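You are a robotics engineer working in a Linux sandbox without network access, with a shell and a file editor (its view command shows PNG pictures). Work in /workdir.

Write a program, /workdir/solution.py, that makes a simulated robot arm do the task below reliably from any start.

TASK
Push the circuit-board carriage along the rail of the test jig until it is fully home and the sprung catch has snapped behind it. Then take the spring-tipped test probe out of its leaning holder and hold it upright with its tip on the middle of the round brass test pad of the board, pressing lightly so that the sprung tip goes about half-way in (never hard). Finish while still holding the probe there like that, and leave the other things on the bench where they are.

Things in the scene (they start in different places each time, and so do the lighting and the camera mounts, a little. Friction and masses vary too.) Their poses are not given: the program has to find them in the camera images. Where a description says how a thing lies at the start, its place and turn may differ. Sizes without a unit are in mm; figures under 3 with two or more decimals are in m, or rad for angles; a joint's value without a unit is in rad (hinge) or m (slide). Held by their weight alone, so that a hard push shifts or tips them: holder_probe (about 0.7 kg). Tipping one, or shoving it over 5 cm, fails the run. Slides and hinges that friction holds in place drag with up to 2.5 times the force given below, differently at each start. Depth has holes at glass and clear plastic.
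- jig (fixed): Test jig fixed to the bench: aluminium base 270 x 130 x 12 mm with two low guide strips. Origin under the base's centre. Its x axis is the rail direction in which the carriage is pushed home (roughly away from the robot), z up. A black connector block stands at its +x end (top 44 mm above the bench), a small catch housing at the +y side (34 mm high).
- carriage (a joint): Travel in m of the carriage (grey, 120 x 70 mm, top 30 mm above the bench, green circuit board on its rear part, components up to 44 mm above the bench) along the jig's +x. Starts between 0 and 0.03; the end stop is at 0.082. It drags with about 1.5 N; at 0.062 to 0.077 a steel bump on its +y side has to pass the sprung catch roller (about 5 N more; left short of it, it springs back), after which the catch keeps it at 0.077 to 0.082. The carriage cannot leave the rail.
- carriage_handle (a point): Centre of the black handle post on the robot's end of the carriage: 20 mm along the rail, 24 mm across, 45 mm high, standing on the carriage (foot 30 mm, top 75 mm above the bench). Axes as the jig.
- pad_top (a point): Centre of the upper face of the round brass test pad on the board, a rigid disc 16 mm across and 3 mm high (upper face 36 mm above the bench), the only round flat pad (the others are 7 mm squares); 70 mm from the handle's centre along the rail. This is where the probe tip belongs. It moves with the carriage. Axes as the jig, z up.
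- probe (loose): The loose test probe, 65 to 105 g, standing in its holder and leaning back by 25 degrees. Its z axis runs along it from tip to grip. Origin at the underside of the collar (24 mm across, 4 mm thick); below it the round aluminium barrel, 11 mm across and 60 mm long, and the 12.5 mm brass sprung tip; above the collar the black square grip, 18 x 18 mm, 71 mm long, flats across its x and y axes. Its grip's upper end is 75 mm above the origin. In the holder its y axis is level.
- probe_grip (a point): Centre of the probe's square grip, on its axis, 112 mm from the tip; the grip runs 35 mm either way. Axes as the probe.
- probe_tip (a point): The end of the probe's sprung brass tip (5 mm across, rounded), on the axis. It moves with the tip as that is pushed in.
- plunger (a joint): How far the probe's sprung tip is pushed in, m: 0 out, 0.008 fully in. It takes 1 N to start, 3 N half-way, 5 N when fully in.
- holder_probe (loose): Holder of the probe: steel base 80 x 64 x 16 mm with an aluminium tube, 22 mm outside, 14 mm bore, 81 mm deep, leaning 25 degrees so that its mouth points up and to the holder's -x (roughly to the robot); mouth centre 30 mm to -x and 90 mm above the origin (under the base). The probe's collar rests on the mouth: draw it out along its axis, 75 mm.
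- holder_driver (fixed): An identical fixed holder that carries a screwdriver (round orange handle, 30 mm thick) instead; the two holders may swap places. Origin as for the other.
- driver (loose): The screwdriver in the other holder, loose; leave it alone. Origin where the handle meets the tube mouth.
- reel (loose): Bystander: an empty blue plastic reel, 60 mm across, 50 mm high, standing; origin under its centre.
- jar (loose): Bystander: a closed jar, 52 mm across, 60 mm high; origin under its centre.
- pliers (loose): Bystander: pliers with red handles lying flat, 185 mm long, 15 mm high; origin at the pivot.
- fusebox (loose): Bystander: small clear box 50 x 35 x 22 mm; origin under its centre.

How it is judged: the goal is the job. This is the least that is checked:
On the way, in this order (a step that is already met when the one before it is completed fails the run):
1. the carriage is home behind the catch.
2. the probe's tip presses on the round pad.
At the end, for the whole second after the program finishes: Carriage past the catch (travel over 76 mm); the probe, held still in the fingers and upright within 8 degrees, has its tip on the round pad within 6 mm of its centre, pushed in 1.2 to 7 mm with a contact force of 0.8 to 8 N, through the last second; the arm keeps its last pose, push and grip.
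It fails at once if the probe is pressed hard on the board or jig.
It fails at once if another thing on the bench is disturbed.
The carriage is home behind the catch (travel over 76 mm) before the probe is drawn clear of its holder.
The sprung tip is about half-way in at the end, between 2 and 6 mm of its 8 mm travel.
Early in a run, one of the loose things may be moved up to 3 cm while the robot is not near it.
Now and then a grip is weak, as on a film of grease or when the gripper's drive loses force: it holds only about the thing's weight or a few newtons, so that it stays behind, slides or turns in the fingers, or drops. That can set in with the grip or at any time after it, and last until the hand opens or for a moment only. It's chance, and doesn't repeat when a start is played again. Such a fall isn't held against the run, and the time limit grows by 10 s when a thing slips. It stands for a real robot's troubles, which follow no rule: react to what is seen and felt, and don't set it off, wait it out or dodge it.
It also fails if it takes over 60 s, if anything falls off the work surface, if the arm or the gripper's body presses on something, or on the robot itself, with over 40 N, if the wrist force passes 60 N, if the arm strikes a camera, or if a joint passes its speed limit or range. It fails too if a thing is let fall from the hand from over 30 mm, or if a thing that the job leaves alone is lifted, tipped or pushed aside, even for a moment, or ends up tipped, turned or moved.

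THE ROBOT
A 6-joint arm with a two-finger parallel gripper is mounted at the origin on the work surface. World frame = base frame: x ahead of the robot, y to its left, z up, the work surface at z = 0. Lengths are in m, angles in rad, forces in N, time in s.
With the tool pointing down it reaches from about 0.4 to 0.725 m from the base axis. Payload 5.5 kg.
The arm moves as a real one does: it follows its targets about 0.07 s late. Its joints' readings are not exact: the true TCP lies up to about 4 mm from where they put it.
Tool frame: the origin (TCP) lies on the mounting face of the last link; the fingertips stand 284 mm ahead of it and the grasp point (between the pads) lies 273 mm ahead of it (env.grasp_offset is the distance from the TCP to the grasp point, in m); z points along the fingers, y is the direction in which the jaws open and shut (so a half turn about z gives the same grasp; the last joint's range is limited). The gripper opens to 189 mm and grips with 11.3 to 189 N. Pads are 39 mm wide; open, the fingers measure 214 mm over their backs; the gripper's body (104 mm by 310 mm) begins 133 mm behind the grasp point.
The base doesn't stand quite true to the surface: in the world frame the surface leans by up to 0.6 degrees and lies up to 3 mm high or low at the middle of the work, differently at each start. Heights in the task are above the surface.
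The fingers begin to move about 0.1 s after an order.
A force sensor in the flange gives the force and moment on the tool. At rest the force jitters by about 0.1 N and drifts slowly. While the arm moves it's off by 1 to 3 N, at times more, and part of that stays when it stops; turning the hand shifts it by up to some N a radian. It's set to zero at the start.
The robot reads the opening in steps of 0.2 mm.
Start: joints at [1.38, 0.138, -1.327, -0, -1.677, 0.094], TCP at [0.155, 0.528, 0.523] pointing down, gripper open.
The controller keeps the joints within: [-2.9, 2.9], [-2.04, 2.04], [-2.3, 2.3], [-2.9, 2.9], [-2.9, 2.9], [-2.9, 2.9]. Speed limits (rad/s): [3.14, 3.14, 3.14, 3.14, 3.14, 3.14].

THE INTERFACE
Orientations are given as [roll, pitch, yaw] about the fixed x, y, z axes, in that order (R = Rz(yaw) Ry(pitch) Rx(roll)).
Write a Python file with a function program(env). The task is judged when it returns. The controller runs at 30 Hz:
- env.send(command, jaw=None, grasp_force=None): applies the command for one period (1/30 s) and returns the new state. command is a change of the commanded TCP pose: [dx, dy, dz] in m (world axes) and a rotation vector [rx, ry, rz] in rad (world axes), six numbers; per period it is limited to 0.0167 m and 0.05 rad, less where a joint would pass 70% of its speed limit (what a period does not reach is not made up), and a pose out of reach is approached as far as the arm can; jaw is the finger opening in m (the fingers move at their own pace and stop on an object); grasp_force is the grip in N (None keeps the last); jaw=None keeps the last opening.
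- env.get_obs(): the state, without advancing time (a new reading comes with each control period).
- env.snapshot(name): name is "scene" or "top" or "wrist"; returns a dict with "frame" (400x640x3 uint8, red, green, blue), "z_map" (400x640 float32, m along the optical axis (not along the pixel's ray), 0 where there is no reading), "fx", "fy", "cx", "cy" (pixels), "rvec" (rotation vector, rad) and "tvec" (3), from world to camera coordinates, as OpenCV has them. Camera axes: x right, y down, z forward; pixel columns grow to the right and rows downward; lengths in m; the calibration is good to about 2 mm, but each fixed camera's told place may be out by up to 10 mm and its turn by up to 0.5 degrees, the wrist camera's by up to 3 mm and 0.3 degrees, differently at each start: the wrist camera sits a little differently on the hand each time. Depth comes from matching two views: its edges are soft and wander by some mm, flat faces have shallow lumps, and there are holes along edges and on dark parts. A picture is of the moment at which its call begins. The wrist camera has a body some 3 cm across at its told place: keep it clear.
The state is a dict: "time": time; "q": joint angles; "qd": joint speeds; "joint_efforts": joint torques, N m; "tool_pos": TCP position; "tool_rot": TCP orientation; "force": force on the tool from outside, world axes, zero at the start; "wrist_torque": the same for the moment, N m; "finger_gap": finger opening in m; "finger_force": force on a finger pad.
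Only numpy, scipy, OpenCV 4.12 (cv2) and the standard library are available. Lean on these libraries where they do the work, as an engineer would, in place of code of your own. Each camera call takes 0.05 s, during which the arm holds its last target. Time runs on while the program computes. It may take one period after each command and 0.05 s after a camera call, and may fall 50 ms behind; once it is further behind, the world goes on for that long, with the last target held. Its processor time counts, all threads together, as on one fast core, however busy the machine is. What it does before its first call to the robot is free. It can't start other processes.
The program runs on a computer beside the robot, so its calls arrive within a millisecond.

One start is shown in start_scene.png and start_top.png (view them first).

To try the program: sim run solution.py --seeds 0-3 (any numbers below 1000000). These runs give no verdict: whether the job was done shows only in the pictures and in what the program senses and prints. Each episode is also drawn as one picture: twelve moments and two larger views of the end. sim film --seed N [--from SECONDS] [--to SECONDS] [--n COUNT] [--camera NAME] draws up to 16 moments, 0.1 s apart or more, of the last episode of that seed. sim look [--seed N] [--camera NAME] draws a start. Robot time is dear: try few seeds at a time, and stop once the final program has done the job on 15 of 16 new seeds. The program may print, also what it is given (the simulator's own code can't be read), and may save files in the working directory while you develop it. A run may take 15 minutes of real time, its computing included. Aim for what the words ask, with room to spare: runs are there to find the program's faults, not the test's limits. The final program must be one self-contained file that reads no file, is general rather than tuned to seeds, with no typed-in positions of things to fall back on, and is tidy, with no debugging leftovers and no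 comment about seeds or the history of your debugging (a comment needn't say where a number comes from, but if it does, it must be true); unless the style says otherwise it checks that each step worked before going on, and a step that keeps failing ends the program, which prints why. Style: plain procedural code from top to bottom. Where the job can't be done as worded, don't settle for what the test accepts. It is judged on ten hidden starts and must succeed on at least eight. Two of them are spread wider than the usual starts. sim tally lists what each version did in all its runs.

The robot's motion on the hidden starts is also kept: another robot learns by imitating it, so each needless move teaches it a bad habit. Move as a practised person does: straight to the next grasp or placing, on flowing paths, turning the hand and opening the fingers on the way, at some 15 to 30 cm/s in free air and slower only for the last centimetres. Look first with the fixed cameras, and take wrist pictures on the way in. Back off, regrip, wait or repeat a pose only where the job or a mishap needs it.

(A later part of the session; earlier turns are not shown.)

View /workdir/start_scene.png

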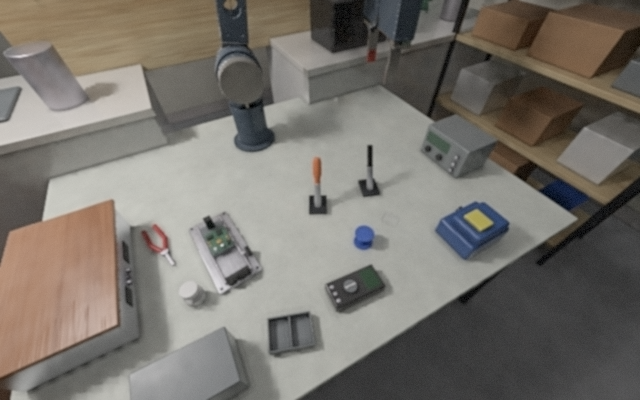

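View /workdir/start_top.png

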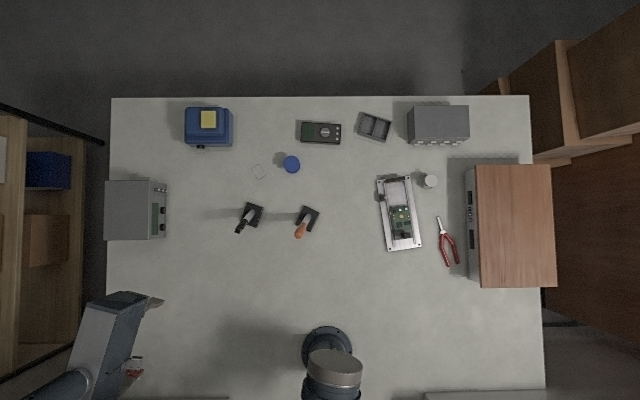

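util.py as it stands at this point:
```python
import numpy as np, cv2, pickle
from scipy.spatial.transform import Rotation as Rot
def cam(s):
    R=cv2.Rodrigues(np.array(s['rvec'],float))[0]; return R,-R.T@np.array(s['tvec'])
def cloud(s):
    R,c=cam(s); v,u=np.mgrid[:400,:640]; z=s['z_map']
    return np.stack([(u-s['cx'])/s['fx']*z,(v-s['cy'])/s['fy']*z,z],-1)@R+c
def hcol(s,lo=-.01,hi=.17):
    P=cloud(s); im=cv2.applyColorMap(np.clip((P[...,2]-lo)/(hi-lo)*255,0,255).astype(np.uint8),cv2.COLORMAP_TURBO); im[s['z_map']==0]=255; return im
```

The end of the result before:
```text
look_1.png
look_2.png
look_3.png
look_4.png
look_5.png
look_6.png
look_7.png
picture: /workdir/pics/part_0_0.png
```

```bash
cd /workdir; cat > t1.py <<'E'
from util import *
import time
def bench(P,z):
    Q=P[::4,::4][z[::4,::4]>0]
    r=np.hypot(Q[:,0],Q[:,1]); Q=Q[(Q[:,0]>.15)&(r<.8)&(abs(Q[:,2])<.04)]
    A=np.c_[Q[:,:2],np.ones(len(Q))]; c=np.array([0,0,np.median(Q[:,2])])
    for t in (.015,.008,.005,.004):
        k=abs(Q[:,2]-A@c)<t; c=np.linalg.lstsq(A[k],Q[k,2],rcond=None)[0]
    return c
rows=[]
for i in range(6):
    d=pickle.load(open(f'data/start_{i}.pkl','rb'))
    for n in ('top','scene'):
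        s=d[n];P=cloud(s);c=bench(P,s['z_map']);h=P[...,2]-P[...,:2]@c[:2]-c[2]
        m=((h>.1)&(h<.4)&(s['z_map']>0)&(P[...,0]>.2)&(P[...,0]<.9)&(abs(P[...,1])<.8)).astype(np.uint8)
        k,l,st,_=cv2.connectedComponentsWithStats(m)
        print(i,n,c.round(4))
        for j in range(1,k):
            if st[j,4]>15: print('   ',st[j,4],P[l==j].mean(0).round(3),np.percentile(h[l==j],98).round(3),np.median(s['frame'][l==j],0))
E
python3 t1.py
```

```text
0 top [-0.0018  0.0072  0.0061]
    571 [0.836 0.415 0.114] 0.116 [64. 76. 94.]
    9660 [ 0.45  -0.642  0.12 ] 0.125 [100.  76.  61.]
    86 [0.636 0.233 0.152] 0.17 [143. 104.  81.]
    2791 [0.53  0.654 0.138] 0.134 [96. 97. 96.]
    41 [0.602 0.137 0.142] 0.158 [56. 55. 52.]
    290 [0.273 0.495 0.326] 0.399 [90. 86. 80.]
0 scene [-0.0067  0.0117  0.0138]
    492 [0.264 0.492 0.349] 0.398 [89. 87. 83.]
    1627 [0.535 0.644 0.144] 0.133 [116. 119. 121.]
    189 [0.631 0.23  0.15 ] 0.17 [168. 119.  90.]
    123 [0.589 0.134 0.143] 0.157 [69. 68. 66.]
    16442 [ 0.477 -0.647  0.123] 0.123 [123.  91.  70.]
    773 [0.831 0.411 0.119] 0.114 [101. 106. 112.]
1 top [-0.0105  0.0068  0.0007]
    415 [0.816 0.42  0.102] 0.115 [129. 127.  82.]
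    9272 [ 0.441 -0.631  0.111] 0.124 [114.  83.  64.]
    2635 [0.513 0.667 0.128] 0.135 [76. 77. 77.]
    63 [0.429 0.21  0.13 ] 0.161 [47. 46. 45.]
    109 [0.373 0.085 0.141] 0.171 [114.  87.  71.]
    221 [0.254 0.498 0.316] 0.399 [75. 74. 72.]
1 scene [-0.0067  0.004  -0.0013]
    446 [0.266 0.491 0.331] 0.398 [73.  69.5 66. ]
    1462 [0.542 0.641 0.124] 0.133 [102. 102. 106.]
    154 [0.385 0.068 0.135] 0.168 [129.  81.  65.]
    87 [0.44  0.198 0.126] 0.155 [45. 44. 44.]
    16042 [ 0.49  -0.627  0.112] 0.122 [155. 113.  91.]
    675 [0.834 0.405 0.101] 0.114 [112. 116.  99.]
2 top [0.0047 0.0078 0.0064]
    512 [0.835 0.413 0.12 ] 0.116 [87.5 84.  93. ]
    8842 [ 0.454 -0.639  0.122] 0.124 [84. 63. 49.]
    2693 [0.53  0.651 0.142] 0.135 [ 98. 101. 100.]
    73 [0.545 0.255 0.141] 0.159 [48. 46. 45.]
    100 [0.376 0.184 0.151] 0.171 [133.5  93.   74. ]
    17 [0.309 0.501 0.395] 0.399 [59. 61. 61.]
    194 [0.266 0.483 0.326] 0.399 [93. 89. 85.]
2 scene [ 0.0018  0.0151 -0.0038]
    497 [0.263 0.496 0.336] 0.398 [97. 92. 87.]
    1639 [0.535 0.648 0.133] 0.133 [124. 127. 126.]
    145 [0.366 0.187 0.138] 0.168 [167. 115.  85.]
    107 [0.532 0.261 0.128] 0.155 [62. 59. 58.]
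    15673 [ 0.488 -0.644  0.107] 0.122 [107.  77.  56.]
    723 [0.829 0.413 0.11 ] 0.115 [125. 116. 101.]
3 top [ 0.0095 -0.0024 -0.0063]
    495 [0.83  0.404 0.108] 0.116 [90. 90. 92.]
    9523 [ 0.448 -0.652  0.119] 0.125 [84. 68. 58.]
    2549 [0.52  0.647 0.125] 0.134 [97. 98. 97.]
    106 [0.447 0.378 0.138] 0.17 [145. 101.  79.]
    55 [0.371 0.216 0.129] 0.159 [44. 42. 38.]
    200 [0.258 0.487 0.299] 0.398 [95. 92. 86.]
3 scene [ 0.0122  0.0001 -0.0135]
    456 [0.26  0.495 0.324] 0.398 [102.  99.  91.]
    1558 [0.534 0.644 0.119] 0.133 [131. 131. 130.]
    130 [0.448 0.384 0.126] 0.166 [195. 130.  94.]
    100 [0.365 0.222 0.12 ] 0.158 [74. 71. 66.]
    16265 [ 0.49  -0.648  0.112] 0.123 [105.  79.  64.]
    534 [0.83  0.406 0.103] 0.113 [179. 162. 115.]
4 top [-0.0088 -0.0015 -0.0002]
    416 [0.822 0.404 0.099] 0.115 [143.5 133.5  92. ]
    9518 [ 0.437 -0.641  0.116] 0.125 [91. 71. 59.]
    2562 [0.52  0.655 0.123] 0.135 [101. 102. 102.]
    100 [0.44  0.37  0.138] 0.172 [145.  97.  78.]
    57 [0.415 0.136 0.129] 0.16 [44. 41. 40.]
    222 [0.259 0.492 0.317] 0.398 [93. 88. 84.]
4 scene [-0.0103 -0.0007  0.0154]
    444 [0.261 0.492 0.344] 0.398 [90. 86. 81.]
    1569 [0.533 0.642 0.135] 0.133 [122. 123. 124.]
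    141 [0.442 0.367 0.147] 0.166 [166. 110.  88.]
    99 [0.413 0.137 0.141] 0.156 [70. 65. 64.]
    15590 [ 0.482 -0.638  0.131] 0.123 [106.  78.  62.]
    699 [0.827 0.408 0.113] 0.115 [121. 117. 106.]
5 top [-0.0002  0.0087 -0.0033]
    460 [0.829 0.412 0.106] 0.114 [108.  104.5  78. ]
    9118 [ 0.443 -0.643  0.11 ] 0.124 [116.  90.  72.]
    2706 [0.523 0.651 0.131] 0.135 [75. 75. 77.]
    100 [0.584 0.303 0.143] 0.169 [125.   85.   68.5]
    61 [0.471 0.168 0.128] 0.157 [45. 44. 42.]
    35 [0.301 0.488 0.382] 0.398 [43. 43. 40.]
    204 [0.258 0.489 0.302] 0.398 [78. 76. 73.]
5 scene [-0.0041  0.0049  0.0024]
    482 [0.264 0.49  0.337] 0.398 [64. 61. 57.]
    1505 [0.537 0.638 0.129] 0.133 [96. 94. 98.]
    82 [0.467 0.166 0.128] 0.154 [48.5 46.5 44. ]
    158 [0.589 0.299 0.139] 0.168 [142.5  87.5  66. ]
    16366 [ 0.487 -0.643  0.117] 0.122 [171. 145. 130.]
    565 [0.831 0.396 0.108] 0.114 [132. 123.  89.]
    19 [0.861 0.459 0.102] 0.102 [ 52.  69. 107.]
```

```bash
cd /workdir; cat > lib0.py <<'E'
import numpy as np, cv2, pickle
from scipy.optimize import least_squares
from scipy.spatial.transform import Rotation as Rot
DT=1/30
LEAN=np.radians(25)
def rz(a): return Rot.from_euler('z',a).as_matrix()
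def ry(a): return Rot.from_euler('y',a).as_matrix()
def view(s):
    R=cv2.Rodrigues(np.array(s['rvec'],float))[0]; s['R']=R; s['eye']=-R.T@np.array(s['tvec'])
    v,u=np.mgrid[:400,:640]; z=s['z_map']
    P=np.stack([(u-s['cx'])/s['fx']*z,(v-s['cy'])/s['fy']*z,z],-1)@R+s['eye']
    Q=P[::4,::4][z[::4,::4]>0]
    r=np.hypot(Q[:,0],Q[:,1]); Q=Q[(Q[:,0]>.15)&(r<.8)&(abs(Q[:,2])<.04)]
    A=np.c_[Q[:,:2],np.ones(len(Q))]; c=np.array([0,0,np.median(Q[:,2])])
    for t in (.015,.008,.005,.004):
        k=abs(Q[:,2]-A@c)<t; c=np.linalg.lstsq(A[k],Q[k,2],rcond=None)[0]
    P[...,2]-=P[...,:2]@c[:2]+c[2]; P[z==0]=-1; s['P']=P
    return s
def blobs(m,n):
    k,l,st,_=cv2.connectedComponentsWithStats(m.astype(np.uint8))
    return [l==j for j in range(1,k) if st[j,4]>=n]
def coarse(s):
    P=s['P'];h=P[...,2];f=s['frame'].astype(float); r=np.hypot(P[...,0],P[...,1]); ws=(P[...,0]>.15)&(r<.8)
    for b in blobs(ws&(h>.055)&(h<.3),8):
        Q=P[b]
        if np.ptp(Q[:,:2],axis=0).max()<.04 and Q[:,2].max()<.09:
            c=Q.mean(0); g=(np.linalg.norm(P[...,:2]-c[:2],axis=-1)<.11)&(h>.025)&(h<.05)&(f[...,1]>f[...,0]*1.15)
            if g.sum()>30: d=P[g].mean(0)-c; jig=(c,np.arctan2(d[1],d[0]))
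        if np.ptp(Q[:,:2],axis=0).max()<.1 and .14<Q[:,2].max()<.19:
            col=np.median(f[b&(h>.11)],0)
            if col[0]<1.3*col[2]:
                k=np.polyfit(Q[:,2],Q[:,:2],1); pr=(np.r_[k[0]*.14+k[1],.126],np.arctan2(-k[0,1],-k[0,0]))
    return jig,pr
def hand(yaw,tilt=0): return rz(yaw)@ry(-tilt)@np.diag([1.,-1,-1])
LOG=[];SN={}
C={}
def step(env,p,R,**k):
    t=p-R[:,2]*env.grasp_offset
    o=env.send(np.r_[t-C['t'],Rot.from_matrix(R@C['R'].T).as_rotvec()],**k)
    C.update(t=t,R=R,p=p); LOG.append(dict(o,cmd=t,cmdR=R,tag=C.get('tag')));return o
def move(env,p,R,T,stop=None,**k):
    p0,R0=C['p'],C['R'];w=Rot.from_matrix(R@R0.T).as_rotvec();n=int(T/DT)
    for i in range(1,n+1):
        s=i/n;s=s*s*(3-2*s)
        o=step(env,p0+(p-p0)*s,Rot.from_rotvec(w*s).as_matrix()@R0,**k)
        if stop and stop(o): break
def wait(env,T,**k):
    for i in range(int(T/DT)): o=step(env,C['p'],C['R'],**k)
    return o
def init(env):
    o=env.get_obs();R=Rot.from_euler('xyz',o['tool_rot']).as_matrix();C.update(t=o['tool_pos'],R=R,p=o['tool_pos']+R[:,2]*env.grasp_offset);LOG.clear();SN.clear()
def snap(env,name,c='wrist'):
    o=env.get_obs();SN[name]=dict(env.snapshot(c),obs=o)
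E
python3 -c "
from lib0 import *
for i in range(6):
    d=pickle.load(open(f'data/start_{i}.pkl','rb'))
    for n in ('top','scene'):print(i,n,coarse(view(d[n])))
"
cat lib0.py > ex1.py; cat >> ex1.py <<'E'
def program(env):
    init(env)
    (h,jy),(g,py)=coarse(view(env.snapshot('top')))
    x=rz(jy)[:,0]
    move(env,np.r_[h[:2]-.05*x[:2],.24],hand(jy),3,jaw=0.0)
    wait(env,.3);snap(env,'j0')
    move(env,np.r_[h[:2]-.05*x[:2],.15],hand(jy),.8);snap(env,'j1m');wait(env,.3);snap(env,'j1')
    move(env,np.r_[h[:2]-.05*x[:2],.10],hand(jy),.6);wait(env,.3);snap(env,'j2')
    C['tag']='slow'
    for v in (.01,.004,-.004,.02):
        for i in range(20): step(env,C['p']-[0,0,v*DT],C['R'])
        wait(env,.3)
    C['tag']=None
    move(env,np.r_[h[:2]-.05*x[:2],.24],hand(jy),.8)
    R=hand(py,LEAN)
    move(env,g-.14*R[:,2],hand(py,0),1.6,jaw=.06);wait(env,.3);snap(env,'p0')
    move(env,g-.14*R[:,2],R,1);wait(env,.3);snap(env,'p1')
    move(env,g-.07*R[:,2],R,.8);wait(env,.3);snap(env,'p2');snap(env,'s','scene')
    move(env,g-.09*R[:,2],hand(py+.7,.2),1);wait(env,.2)
    pickle.dump((LOG,SN),open('/workdir/data/ex1.pkl','wb'))
E
sim run ex1.py --seeds 0
```

```text
0 top ((array([ 0.58266111, -0.11252116,  0.06734598]), np.float64(-0.37803962916323536)), (array([0.60033529, 0.13755462, 0.126     ]), np.float64(-0.3716408683656431)))
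seed 0: ran (17.22 s)
  peaks (forces smoothed over 0.04 s; joint_speed as a share of its limit): {'wrist_N': 5.86, 'joint_speed': 0.52}
seed 0 drawn, picture: /workdir/pics/film_7_0.png
1 run
Traceback (most recent call last):
  File "<string>", line 5, in <module>
    for n in ('top','scene'):print(i,n,coarse(view(d[n])))
                                       ~~~~~~^^^^^^^^^^^^
  File "/workdir/lib0.py", line 33, in coarse
    return jig,pr
               ^^
UnboundLocalError: cannot access local variable 'pr' where it is not associated with a value
```

View /workdir/pics/film_7_0.png

```bash
cd /workdir; python3 -c "
from util import *
L,S=pickle.load(open('data/ex1.pkl','rb'))
cv2.imwrite('m.png',np.vstack([np.hstack([S[k]['frame'][...,::-1],hcol(S[k])]) for k in ('j0','j1','j2')]))
cv2.imwrite('m2.png',np.vstack([np.hstack([S[k]['frame'][...,::-1],hcol(S[k])]) for k in ('p0','p1','p2')]))
np.set_printoptions(precision=2,suppress=True,linewidth=200)
for o in L[::4]: print('%.2f'%o['time'],o['q'],(o['tool_pos']-o['cmd'])*1e3,o['force'],o['wrist_torque'],round(o['finger_gap'],4),o['tag'])
"
```

View /workdir/m.png

View /workdir/m2.png

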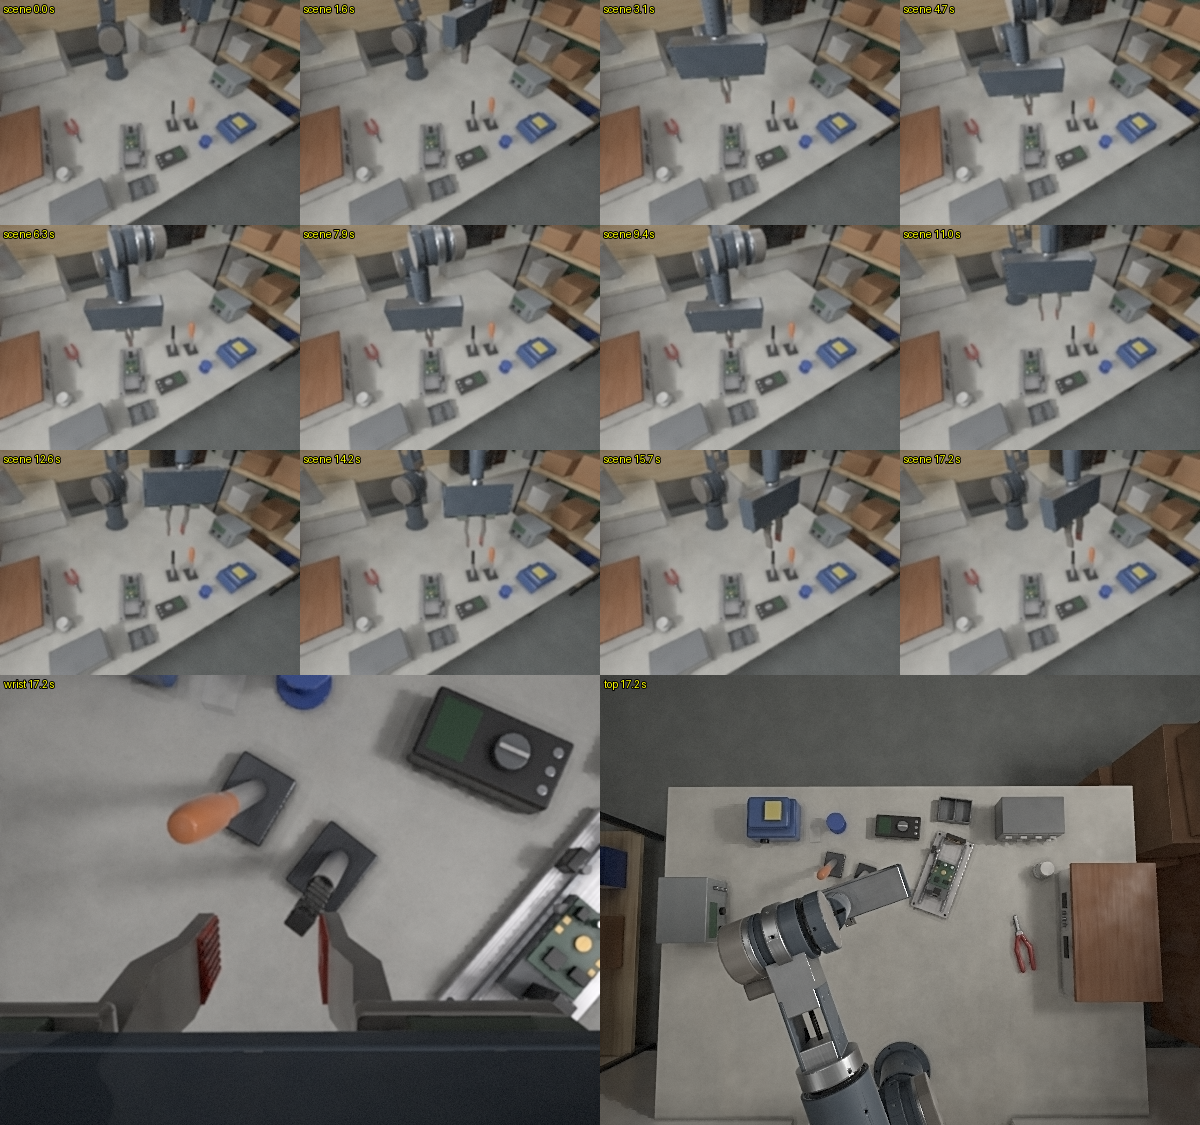

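```text
0.08 [ 1.38  0.14 -1.33  0.   -1.68  0.09] [-0.15  0.22  0.01] [-0.1  -0.23 -0.  ] [ 0. -0.  0.] 0.1885 None
0.22 [ 1.38  0.13 -1.33  0.   -1.68  0.1 ] [-2.49  4.15  1.13] [-1.64  2.83  0.33] [0.29 0.13 0.01] 0.1785 None
0.35 [ 1.36  0.11 -1.35  0.   -1.68  0.11] [-4.18  6.37  1.37] [-0.84  3.16  0.9 ] [ 0.15  0.1  -0.01] 0.1413 None
0.48 [ 1.34  0.08 -1.39  0.   -1.67  0.13] [-5.26  8.29  1.08] [ 0.24  1.12 -0.15] [ 0.12  0.04 -0.01] 0.1016 None
0.62 [ 1.3   0.04 -1.43  0.   -1.67  0.15] [-6.36 10.17  1.09] [-0.71  1.44 -0.87] [ 0.1   0.03 -0.01] 0.0616 None
0.75 [ 1.26 -0.01 -1.48  0.   -1.67  0.17] [-7.44 12.    1.21] [-0.93 -0.46  0.67] [ 0.08 -0.01 -0.04] 0.0216 None
0.88 [ 1.2  -0.06 -1.53  0.   -1.67  0.19] [-8.39 13.66  1.29] [ 0.87 -1.11 -1.04] [ 0.03 -0.03 -0.02] 0.0014 None
1.02 [ 1.13 -0.11 -1.58  0.   -1.67  0.22] [-9.03 15.38  1.36] [ 4.35 -0.35 -0.43] [ 0.   -0.05 -0.02] 0.0005 None
1.15 [ 1.05 -0.16 -1.63  0.   -1.67  0.23] [-9.41 16.83  1.41] [ 4.97 -1.12 -0.31] [-0.03 -0.11 -0.02] 0.0005 None
1.28 [ 0.96 -0.2  -1.66  0.   -1.67  0.24] [-9.85 17.52  1.43] [ 3.21 -1.88  0.2 ] [-0.07 -0.11 -0.04] 0.0005 None
1.42 [ 0.85 -0.23 -1.69  0.   -1.68  0.24] [-10.11  17.95   1.43] [ 4.98 -3.07 -1.84] [-0.11 -0.15 -0.04] 0.0005 None
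1.55 [ 0.74 -0.25 -1.7   0.   -1.68  0.24] [-10.2   18.11   1.4 ] [ 6.47 -2.97  0.11] [-0.16 -0.21 -0.06] 0.0005 None
1.68 [ 0.62 -0.25 -1.71  0.   -1.68  0.23] [-10.74  17.53   1.62] [ 7.07 -5.54 -0.98] [-0.2  -0.25 -0.07] 0.0005 None
1.82 [ 0.5  -0.24 -1.7   0.   -1.68  0.22] [-12.75  15.98  -1.3 ] [ 6.33 -7.   -2.47] [-0.37 -0.09 -0.08] 0.0005 None
1.95 [ 0.39 -0.21 -1.68  0.   -1.67  0.22] [-12.82  15.46  -1.86] [10.53 -7.8  -1.24] [-0.3  -0.31 -0.09] 0.0005 None
2.08 [ 0.29 -0.17 -1.65  0.   -1.67  0.22] [-12.42  14.8   -1.85] [ 8.48 -9.27 -0.4 ] [-0.35 -0.32 -0.1 ] 0.0005 None
2.22 [ 0.2  -0.12 -1.61  0.   -1.66  0.22] [-11.8   13.84  -1.79] [  7.3  -11.64   0.06] [-0.43 -0.33 -0.09] 0.0005 None
2.35 [ 0.12 -0.07 -1.56  0.   -1.66  0.23] [-10.98  12.54  -1.74] [  9.29 -11.55  -0.95] [-0.47 -0.36 -0.12] 0.0005 None
2.48 [ 0.05 -0.02 -1.52  0.   -1.65  0.25] [-9.94 10.96 -1.72] [  8.56 -12.84  -0.98] [-0.53 -0.36 -0.13] 0.0005 None
2.62 [ 0.    0.02 -1.47  0.   -1.65  0.26] [-8.72  9.03 -1.67] [  8.92 -13.24  -0.47] [-0.54 -0.36 -0.12] 0.0005 None
2.75 [-0.04  0.06 -1.43  0.   -1.65  0.28] [-6.91  6.8  -1.46] [  9.43 -13.01  -1.52] [-0.59 -0.34 -0.13] 0.0005 None
2.88 [-0.06  0.1  -1.39  0.   -1.65  0.29] [-3.91  4.2  -0.53] [  9.61 -15.26   0.04] [-0.61 -0.41 -0.15] 0.0005 None
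3.02 [-0.08  0.11 -1.37  0.   -1.65  0.3 ] [-1.14  1.36 -0.06] [  8.83 -16.06   0.22] [-0.64 -0.4  -0.14] 0.0005 None
3.15 [-0.08  0.12 -1.37  0.   -1.65  0.3 ] [ 0.2  -0.12  0.2 ] [  9.1  -13.6   -0.89] [-0.46 -0.34 -0.15] 0.0005 None
3.28 [-0.08  0.12 -1.37  0.   -1.65  0.3 ] [ 0.03 -0.11  0.38] [  8.35 -13.77  -0.12] [-0.46 -0.28 -0.15] 0.0005 None
3.47 [-0.08  0.12 -1.37  0.   -1.65  0.3 ] [ 0.01 -0.1   2.18] [  7.99 -13.62  -0.33] [-0.48 -0.26 -0.15] 0.0005 None
3.60 [-0.08  0.12 -1.38  0.   -1.64  0.3 ] [ 0.87 -0.17  9.98] [  8.22 -14.04   1.72] [-0.5  -0.34 -0.15] 0.0005 None
3.73 [-0.08  0.12 -1.42  0.   -1.61  0.3 ] [ 1.35 -0.22  9.94] [  8.35 -13.65  -0.25] [-0.48 -0.27 -0.14] 0.0005 None
3.87 [-0.08  0.12 -1.46  0.   -1.56  0.3 ] [ 1.25 -0.18  9.82] [  9.   -13.36  -0.98] [-0.47 -0.27 -0.14] 0.0005 None
4.00 [-0.08  0.12 -1.5   0.   -1.52  0.3 ] [ 0.92 -0.18  9.05] [  7.52 -12.91  -0.98] [-0.45 -0.29 -0.15] 0.0005 None
4.13 [-0.08  0.12 -1.53  0.   -1.49  0.3 ] [ 0.31 -0.11  6.06] [  8.72 -15.63  -1.8 ] [-0.47 -0.29 -0.14] 0.0005 None
4.32 [-0.08  0.12 -1.55  0.   -1.47  0.3 ] [-0.06 -0.1   1.37] [  8.73 -13.75  -0.48] [-0.48 -0.27 -0.15] 0.0005 None
4.45 [-0.08  0.12 -1.55  0.   -1.47  0.3 ] [-0.02 -0.09  1.13] [  8.77 -13.82  -0.56] [-0.49 -0.28 -0.15] 0.0005 None
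4.63 [-0.08  0.12 -1.55  0.   -1.47  0.3 ] [-0.01 -0.09  1.12] [  8.5  -13.79   0.45] [-0.48 -0.28 -0.14] 0.0005 None
4.77 [-0.08  0.12 -1.55  0.   -1.47  0.3 ] [ 0.06 -0.09  5.56] [  7.69 -14.74   1.91] [-0.48 -0.28 -0.14] 0.0005 None
4.90 [-0.08  0.13 -1.58  0.   -1.44  0.3 ] [ 0.05 -0.1   7.28] [  8.83 -14.39   0.74] [-0.48 -0.28 -0.14] 0.0005 None
5.03 [-0.08  0.13 -1.6   0.   -1.41  0.3 ] [-0.04 -0.09  6.19] [  9.13 -14.16  -0.85] [-0.5  -0.31 -0.14] 0.0005 None
5.17 [-0.08  0.14 -1.62  0.   -1.38  0.3 ] [-0.1  -0.08  2.56] [  7.61 -15.29  -2.14] [-0.48 -0.26 -0.15] 0.0005 None
5.30 [-0.08  0.14 -1.63  0.   -1.37  0.3 ] [-0.11 -0.1  -0.06] [  9.07 -13.82   0.33] [-0.49 -0.34 -0.15] 0.0005 None
5.43 [-0.08  0.14 -1.63  0.   -1.37  0.3 ] [-0.11 -0.09 -0.09] [  8.65 -13.71   0.04] [-0.49 -0.3  -0.15] 0.0005 None
5.62 [-0.08  0.14 -1.63 -0.   -1.37  0.3 ] [-0.12 -0.25  0.64] [  8.52 -13.9    0.02] [-0.48 -0.3  -0.15] 0.0005 slow
5.75 [-0.08  0.14 -1.63 -0.   -1.37  0.3 ] [ 0.17 -0.29  1.6 ] [  8.89 -14.16   0.28] [-0.48 -0.31 -0.14] 0.0005 slow
5.88 [-0.08  0.14 -1.63 -0.   -1.37  0.3 ] [ 0.05 -0.27  1.37] [  8.75 -14.03   0.24] [-0.47 -0.28 -0.14] 0.0005 slow
6.02 [-0.08  0.14 -1.63 -0.   -1.37  0.3 ] [-0.   -0.24  1.14] [  8.36 -13.33  -0.05] [-0.47 -0.28 -0.15] 0.0005 slow
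6.15 [-0.08  0.14 -1.63 -0.   -1.36  0.3 ] [-0.01 -0.27  1.04] [  8.61 -13.48  -0.17] [-0.47 -0.29 -0.15] 0.0005 slow
6.28 [-0.08  0.14 -1.64 -0.   -1.36  0.3 ] [-0.01 -0.27  0.49] [  8.18 -13.74  -0.87] [-0.47 -0.28 -0.14] 0.0005 slow
6.42 [-0.08  0.14 -1.64 -0.   -1.36  0.3 ] [-0.02 -0.27  0.39] [  8.63 -13.51  -0.37] [-0.46 -0.28 -0.15] 0.0005 slow
6.55 [-0.08  0.14 -1.64 -0.   -1.36  0.3 ] [-0.02 -0.27  0.53] [  8.63 -13.64  -0.18] [-0.46 -0.29 -0.16] 0.0005 slow
6.68 [-0.08  0.14 -1.64 -0.   -1.36  0.3 ] [ 0.14 -0.28  1.08] [  9.08 -13.37   0.2 ] [-0.44 -0.28 -0.13] 0.0005 slow
6.82 [-0.08  0.14 -1.64 -0.   -1.36  0.3 ] [-0.04 -0.26  0.61] [  8.05 -13.59  -0.57] [-0.47 -0.25 -0.14] 0.0005 slow
6.95 [-0.08  0.14 -1.64 -0.   -1.36  0.3 ] [-0.04 -0.28  0.56] [  7.97 -13.41   0.25] [-0.45 -0.26 -0.15] 0.0005 slow
7.08 [-0.08  0.14 -1.64 -0.   -1.36  0.3 ] [-0.02 -0.27  0.6 ] [  8.29 -13.59  -0.22] [-0.47 -0.28 -0.15] 0.0005 slow
7.22 [-0.08  0.14 -1.64 -0.   -1.36  0.3 ] [-0.02 -0.25  0.51] [  8.17 -13.21  -0.23] [-0.46 -0.28 -0.14] 0.0005 slow
7.35 [-0.08  0.14 -1.64 -0.   -1.36  0.3 ] [-0.02 -0.25  0.42] [  8.62 -13.13  -0.01] [-0.46 -0.28 -0.14] 0.0005 slow
7.48 [-0.08  0.15 -1.64 -0.   -1.36  0.3 ] [-0.02 -0.27  0.39] [  8.61 -13.32  -0.26] [-0.47 -0.28 -0.14] 0.0005 slow
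7.62 [-0.08  0.14 -1.64 -0.   -1.36  0.3 ] [-0.02 -0.27 -0.12] [  8.49 -13.33  -0.06] [-0.46 -0.29 -0.14] 0.0005 slow
7.75 [-0.08  0.14 -1.64 -0.   -1.36  0.3 ] [-0.04 -0.26 -0.67] [  8.46 -13.35  -0.36] [-0.46 -0.29 -0.14] 0.0005 slow
7.88 [-0.08  0.14 -1.64 -0.   -1.36  0.3 ] [-0.03 -0.27 -1.21] [  8.52 -13.7   -0.17] [-0.47 -0.28 -0.15] 0.0005 slow
8.02 [-0.08  0.14 -1.64 -0.   -1.36  0.3 ] [-0.33 -0.23 -1.74] [  8.37 -13.84   0.09] [-0.46 -0.27 -0.14] 0.0005 slow
8.15 [-0.08  0.14 -1.64 -0.   -1.36  0.3 ] [-0.74 -0.2  -2.27] [  8.47 -13.53  -0.01] [-0.46 -0.3  -0.13] 0.0005 slow
8.28 [-0.08  0.14 -1.64 -0.   -1.36  0.3 ] [-0.93 -0.21 -2.27] [  8.37 -13.81   0.03] [-0.47 -0.29 -0.14] 0.0005 slow
8.42 [-0.08  0.14 -1.64 -0.   -1.36  0.3 ] [-0.77 -0.2  -1.91] [  7.87 -13.77   0.2 ] [-0.48 -0.26 -0.14] 0.0005 slow
8.55 [-0.08  0.14 -1.64 -0.   -1.36  0.3 ] [-0.46 -0.24  0.62] [  8.62 -13.72   0.23] [-0.47 -0.32 -0.14] 0.0005 slow
8.68 [-0.08  0.14 -1.64 -0.   -1.36  0.3 ] [ 0.11 -0.27  3.27] [  8.23 -14.06  -0.56] [-0.47 -0.28 -0.14] 0.0005 slow
8.82 [-0.08  0.14 -1.64 -0.   -1.35  0.3 ] [ 1.44 -0.39  5.85] [  8.36 -13.24   1.02] [-0.45 -0.28 -0.15] 0.0005 slow
8.95 [-0.08  0.15 -1.64 -0.   -1.35  0.3 ] [ 0.98 -0.34  5.25] [  7.02 -14.59  -0.04] [-0.5  -0.24 -0.15] 0.0005 slow
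9.08 [-0.08  0.15 -1.65 -0.   -1.34  0.3 ] [ 0.44 -0.3   3.48] [  7.44 -14.34   0.28] [-0.49 -0.24 -0.15] 0.0005 slow
9.22 [-0.08  0.15 -1.65 -0.   -1.34  0.3 ] [ 0.14 -0.27  1.2 ] [  8.2  -14.26  -0.27] [-0.49 -0.27 -0.15] 0.0005 slow
9.35 [-0.08  0.15 -1.65 -0.   -1.34  0.3 ] [ 0.07 -0.29  0.81] [  8.86 -13.8    0.34] [-0.48 -0.3  -0.16] 0.0005 slow
9.48 [-0.08  0.15 -1.65 -0.   -1.34  0.3 ] [ 0.04 -0.26 -2.47] [  8.53 -13.81   0.04] [-0.47 -0.26 -0.14] 0.0005 None
9.62 [-0.08  0.15 -1.64  0.   -1.36  0.3 ] [ -1.73   0.05 -17.62] [  8.64 -13.3   -4.65] [-0.42 -0.11 -0.15] 0.0005 None
9.75 [-0.08  0.13 -1.6   0.   -1.42  0.3 ] [ -1.25   0.01 -22.42] [  8.18 -14.82  -2.05] [-0.5  -0.31 -0.14] 0.0005 None
9.88 [-0.08  0.12 -1.53  0.   -1.5   0.3 ] [ -0.68  -0.03 -23.1 ] [  7.42 -14.37  -0.65] [-0.48 -0.3  -0.14] 0.0005 None
10.02 [-0.08  0.12 -1.46  0.   -1.57  0.3 ] [ -0.22  -0.08 -19.95] [  7.65 -12.35  -0.28] [-0.49 -0.29 -0.14] 0.0005 None
10.15 [-0.08  0.12 -1.4   0.   -1.63  0.3 ] [ -0.39  -0.06 -11.77] [  8.55 -12.5    2.11] [-0.48 -0.3  -0.16] 0.0005 None
10.28 [-0.08  0.12 -1.37  0.   -1.65  0.3 ] [-0.58 -1.16 -2.29] [  8.38 -15.51   1.52] [-0.65 -0.29 -0.15] 0.0005 None
10.42 [-0.07  0.12 -1.37  0.   -1.65  0.31] [-0.12 -5.1  -2.25] [  8.   -15.57   0.16] [-0.68 -0.27 -0.13] 0.019 None
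10.55 [-0.04  0.12 -1.37  0.   -1.66  0.34] [ 0.57 -8.13 -1.78] [  8.93 -15.44   0.23] [-0.63 -0.28 -0.15] 0.0539 None
10.68 [-0.    0.11 -1.37  0.   -1.66  0.37] [  0.59 -10.23   0.06] [  9.47 -15.26   1.77] [-0.59 -0.29 -0.15] 0.0597 None
10.82 [ 0.05  0.11 -1.37  0.   -1.66  0.42] [  0.41 -11.76   0.1 ] [  8.01 -16.45   0.3 ] [-0.55 -0.3  -0.14] 0.06 None
10.95 [ 0.1   0.11 -1.37  0.   -1.66  0.48] [ -0.6  -12.67  -1.11] [  9.32 -15.26  -1.58] [-0.54 -0.2  -0.14] 0.06 None
11.08 [ 0.16  0.11 -1.36  0.   -1.67  0.53] [ -1.47 -12.95   0.43] [  8.42 -14.96  -1.31] [-0.49 -0.25 -0.15] 0.06 None
11.22 [ 0.22  0.12 -1.35  0.   -1.67  0.59] [ -1.62 -12.42   0.64] [  6.85 -12.73  -2.11] [-0.44 -0.26 -0.14] 0.06 None
11.35 [ 0.27  0.14 -1.33  0.   -1.68  0.64] [ -1.63 -11.1    0.71] [  7.61 -13.44   0.18] [-0.38 -0.27 -0.15] 0.06 None
11.48 [ 0.31  0.15 -1.3   0.   -1.68  0.68] [-1.6  -9.07  0.84] [  8.21 -13.01  -1.6 ] [-0.37 -0.26 -0.15] 0.06 None
11.62 [ 0.35  0.17 -1.28  0.   -1.68  0.72] [-1.16 -6.25  0.74] [  7.83 -13.24   0.04] [-0.31 -0.28 -0.13] 0.06 None
11.75 [ 0.37  0.18 -1.27  0.   -1.69  0.74] [-0.6  -2.74  0.56] [  8.57 -13.35  -0.11] [-0.28 -0.28 -0.15] 0.06 None
11.88 [ 0.37  0.19 -1.26  0.   -1.69  0.75] [-0.24  0.23  0.49] [  8.57 -13.55  -0.69] [-0.41 -0.3  -0.14] 0.06 None
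12.02 [ 0.37  0.19 -1.26  0.   -1.69  0.75] [-0.19  0.26  0.45] [  8.89 -14.01  -0.8 ] [-0.5  -0.29 -0.15] 0.06 None
12.20 [ 0.37  0.19 -1.26  0.   -1.69  0.75] [0.21 0.11 0.41] [  8.84 -14.    -0.5 ] [-0.49 -0.28 -0.15] 0.06 None
12.33 [ 0.38  0.18 -1.28 -0.01 -1.68  0.75] [ 5.24 -1.01  1.53] [  9.95 -13.53   1.05] [-0.47 -0.41 -0.16] 0.06 None
12.47 [ 0.41  0.13 -1.34 -0.04 -1.63  0.78] [ 8.58 -2.21  2.56] [  8.99 -13.35   0.71] [-0.42 -0.18 -0.17] 0.06 None
12.60 [ 0.46  0.05 -1.43 -0.1  -1.56  0.83] [10.09 -2.67  3.87] [  9.22 -13.28   1.78] [-0.3   0.12 -0.18] 0.06 None
12.73 [ 0.52 -0.02 -1.53 -0.17 -1.49  0.89] [10.14 -2.58  5.13] [  7.8  -14.15   2.57] [-0.17  0.44 -0.21] 0.06 None
12.87 [ 0.58 -0.1  -1.63 -0.25 -1.43  0.96] [ 8.84 -2.04  5.73] [  7.35 -13.95   3.11] [-0.04  0.77 -0.25] 0.06 None
13.00 [ 0.63 -0.15 -1.71 -0.32 -1.38  1.03] [ 6.36 -1.13  5.37] [  7.65 -13.69   3.77] [ 0.1   1.01 -0.25] 0.06 None
13.13 [ 0.67 -0.19 -1.76 -0.37 -1.35  1.08] [2.85 0.2  3.86] [  6.48 -13.05   4.48] [ 0.19  1.2  -0.26] 0.06 None
13.27 [ 0.68 -0.2  -1.78 -0.38 -1.35  1.09] [0.46 0.66 1.79] [  7.19 -13.64   3.96] [ 0.14  1.14 -0.27] 0.06 None
13.40 [ 0.68 -0.2  -1.78 -0.38 -1.34  1.1 ] [0.3  0.35 0.98] [  7.18 -13.58   4.59] [ 0.16  1.13 -0.27] 0.06 None
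13.58 [ 0.68 -0.2  -1.78 -0.39 -1.34  1.1 ] [-0.39  0.33  1.72] [  7.26 -13.68   5.6 ] [ 0.11  1.11 -0.29] 0.06 None
13.72 [ 0.67 -0.2  -1.79 -0.39 -1.33  1.1 ] [-2.86  1.57  6.43] [  7.08 -12.52   6.47] [ 0.15  1.07 -0.26] 0.06 None
13.85 [ 0.66 -0.19 -1.81 -0.39 -1.3   1.1 ] [-3.67  1.84  8.23] [  6.8  -12.96   6.45] [ 0.17  1.11 -0.26] 0.06 None
13.98 [ 0.65 -0.17 -1.83 -0.39 -1.27  1.09] [-3.31  1.47  7.67] [  7.31 -13.47   6.36] [ 0.15  1.09 -0.26] 0.06 None
14.12 [ 0.63 -0.16 -1.85 -0.39 -1.23  1.09] [-2.51  0.97  5.86] [  8.4  -13.7    4.47] [ 0.14  1.11 -0.26] 0.06 None
14.25 [ 0.62 -0.15 -1.86 -0.39 -1.21  1.09] [-1.26  0.35  3.01] [  8.82 -13.7    3.35] [ 0.15  1.09 -0.27] 0.06 None
14.38 [ 0.62 -0.14 -1.86 -0.39 -1.2   1.09] [ 0.01 -0.19  0.15] [  8.07 -13.94   3.83] [ 0.16  1.12 -0.27] 0.06 None
14.52 [ 0.62 -0.14 -1.86 -0.39 -1.2   1.09] [ 0.05 -0.21  0.15] [  7.76 -13.68   4.81] [ 0.15  1.1  -0.27] 0.06 None
14.75 [ 0.62 -0.14 -1.86 -0.39 -1.2   1.09] [-0.03  0.01  0.  ] [  7.72 -13.86   4.67] [ 0.15  1.1  -0.29] 0.06 None
14.88 [ 0.61 -0.14 -1.86 -0.38 -1.2   1.05] [-0.77  1.68 -3.97] [  9.15 -13.27   4.03] [ 0.22  0.89 -0.21] 0.06 None
15.02 [ 0.58 -0.14 -1.85 -0.33 -1.2   0.92] [-2.59  3.21 -9.14] [  7.05 -13.19   2.29] [ 0.08  1.16 -0.28] 0.06 None
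15.15 [ 0.53 -0.14 -1.82 -0.26 -1.2   0.73] [-3.69  3.93 -8.3 ] [  7.05 -10.39   3.79] [-0.04  0.96 -0.23] 0.06 None
15.28 [ 0.47 -0.13 -1.77 -0.18 -1.23  0.52] [-4.88  3.22 -7.12] [ 8.73 -9.71  2.89] [-0.21  0.83 -0.2 ] 0.06 None
15.42 [ 0.42 -0.1  -1.72 -0.11 -1.28  0.31] [-5.05  1.93 -6.51] [ 8.17 -9.15  3.93] [-0.32  0.65 -0.17] 0.06 None
15.55 [ 0.38 -0.06 -1.66 -0.05 -1.32  0.15] [-4.08  0.42 -5.72] [ 8.37 -8.46  1.73] [-0.4   0.49 -0.14] 0.06 None
15.68 [ 0.36 -0.03 -1.62 -0.02 -1.35  0.05] [-1.92 -1.04 -4.69] [ 9.6  -6.54  1.98] [-0.41  0.35 -0.12] 0.06 None
15.82 [ 0.35 -0.03 -1.61 -0.01 -1.36  0.03] [-0.4  -1.41 -3.28] [ 7.72 -6.27  1.51] [-0.41  0.42 -0.13] 0.06 None
```

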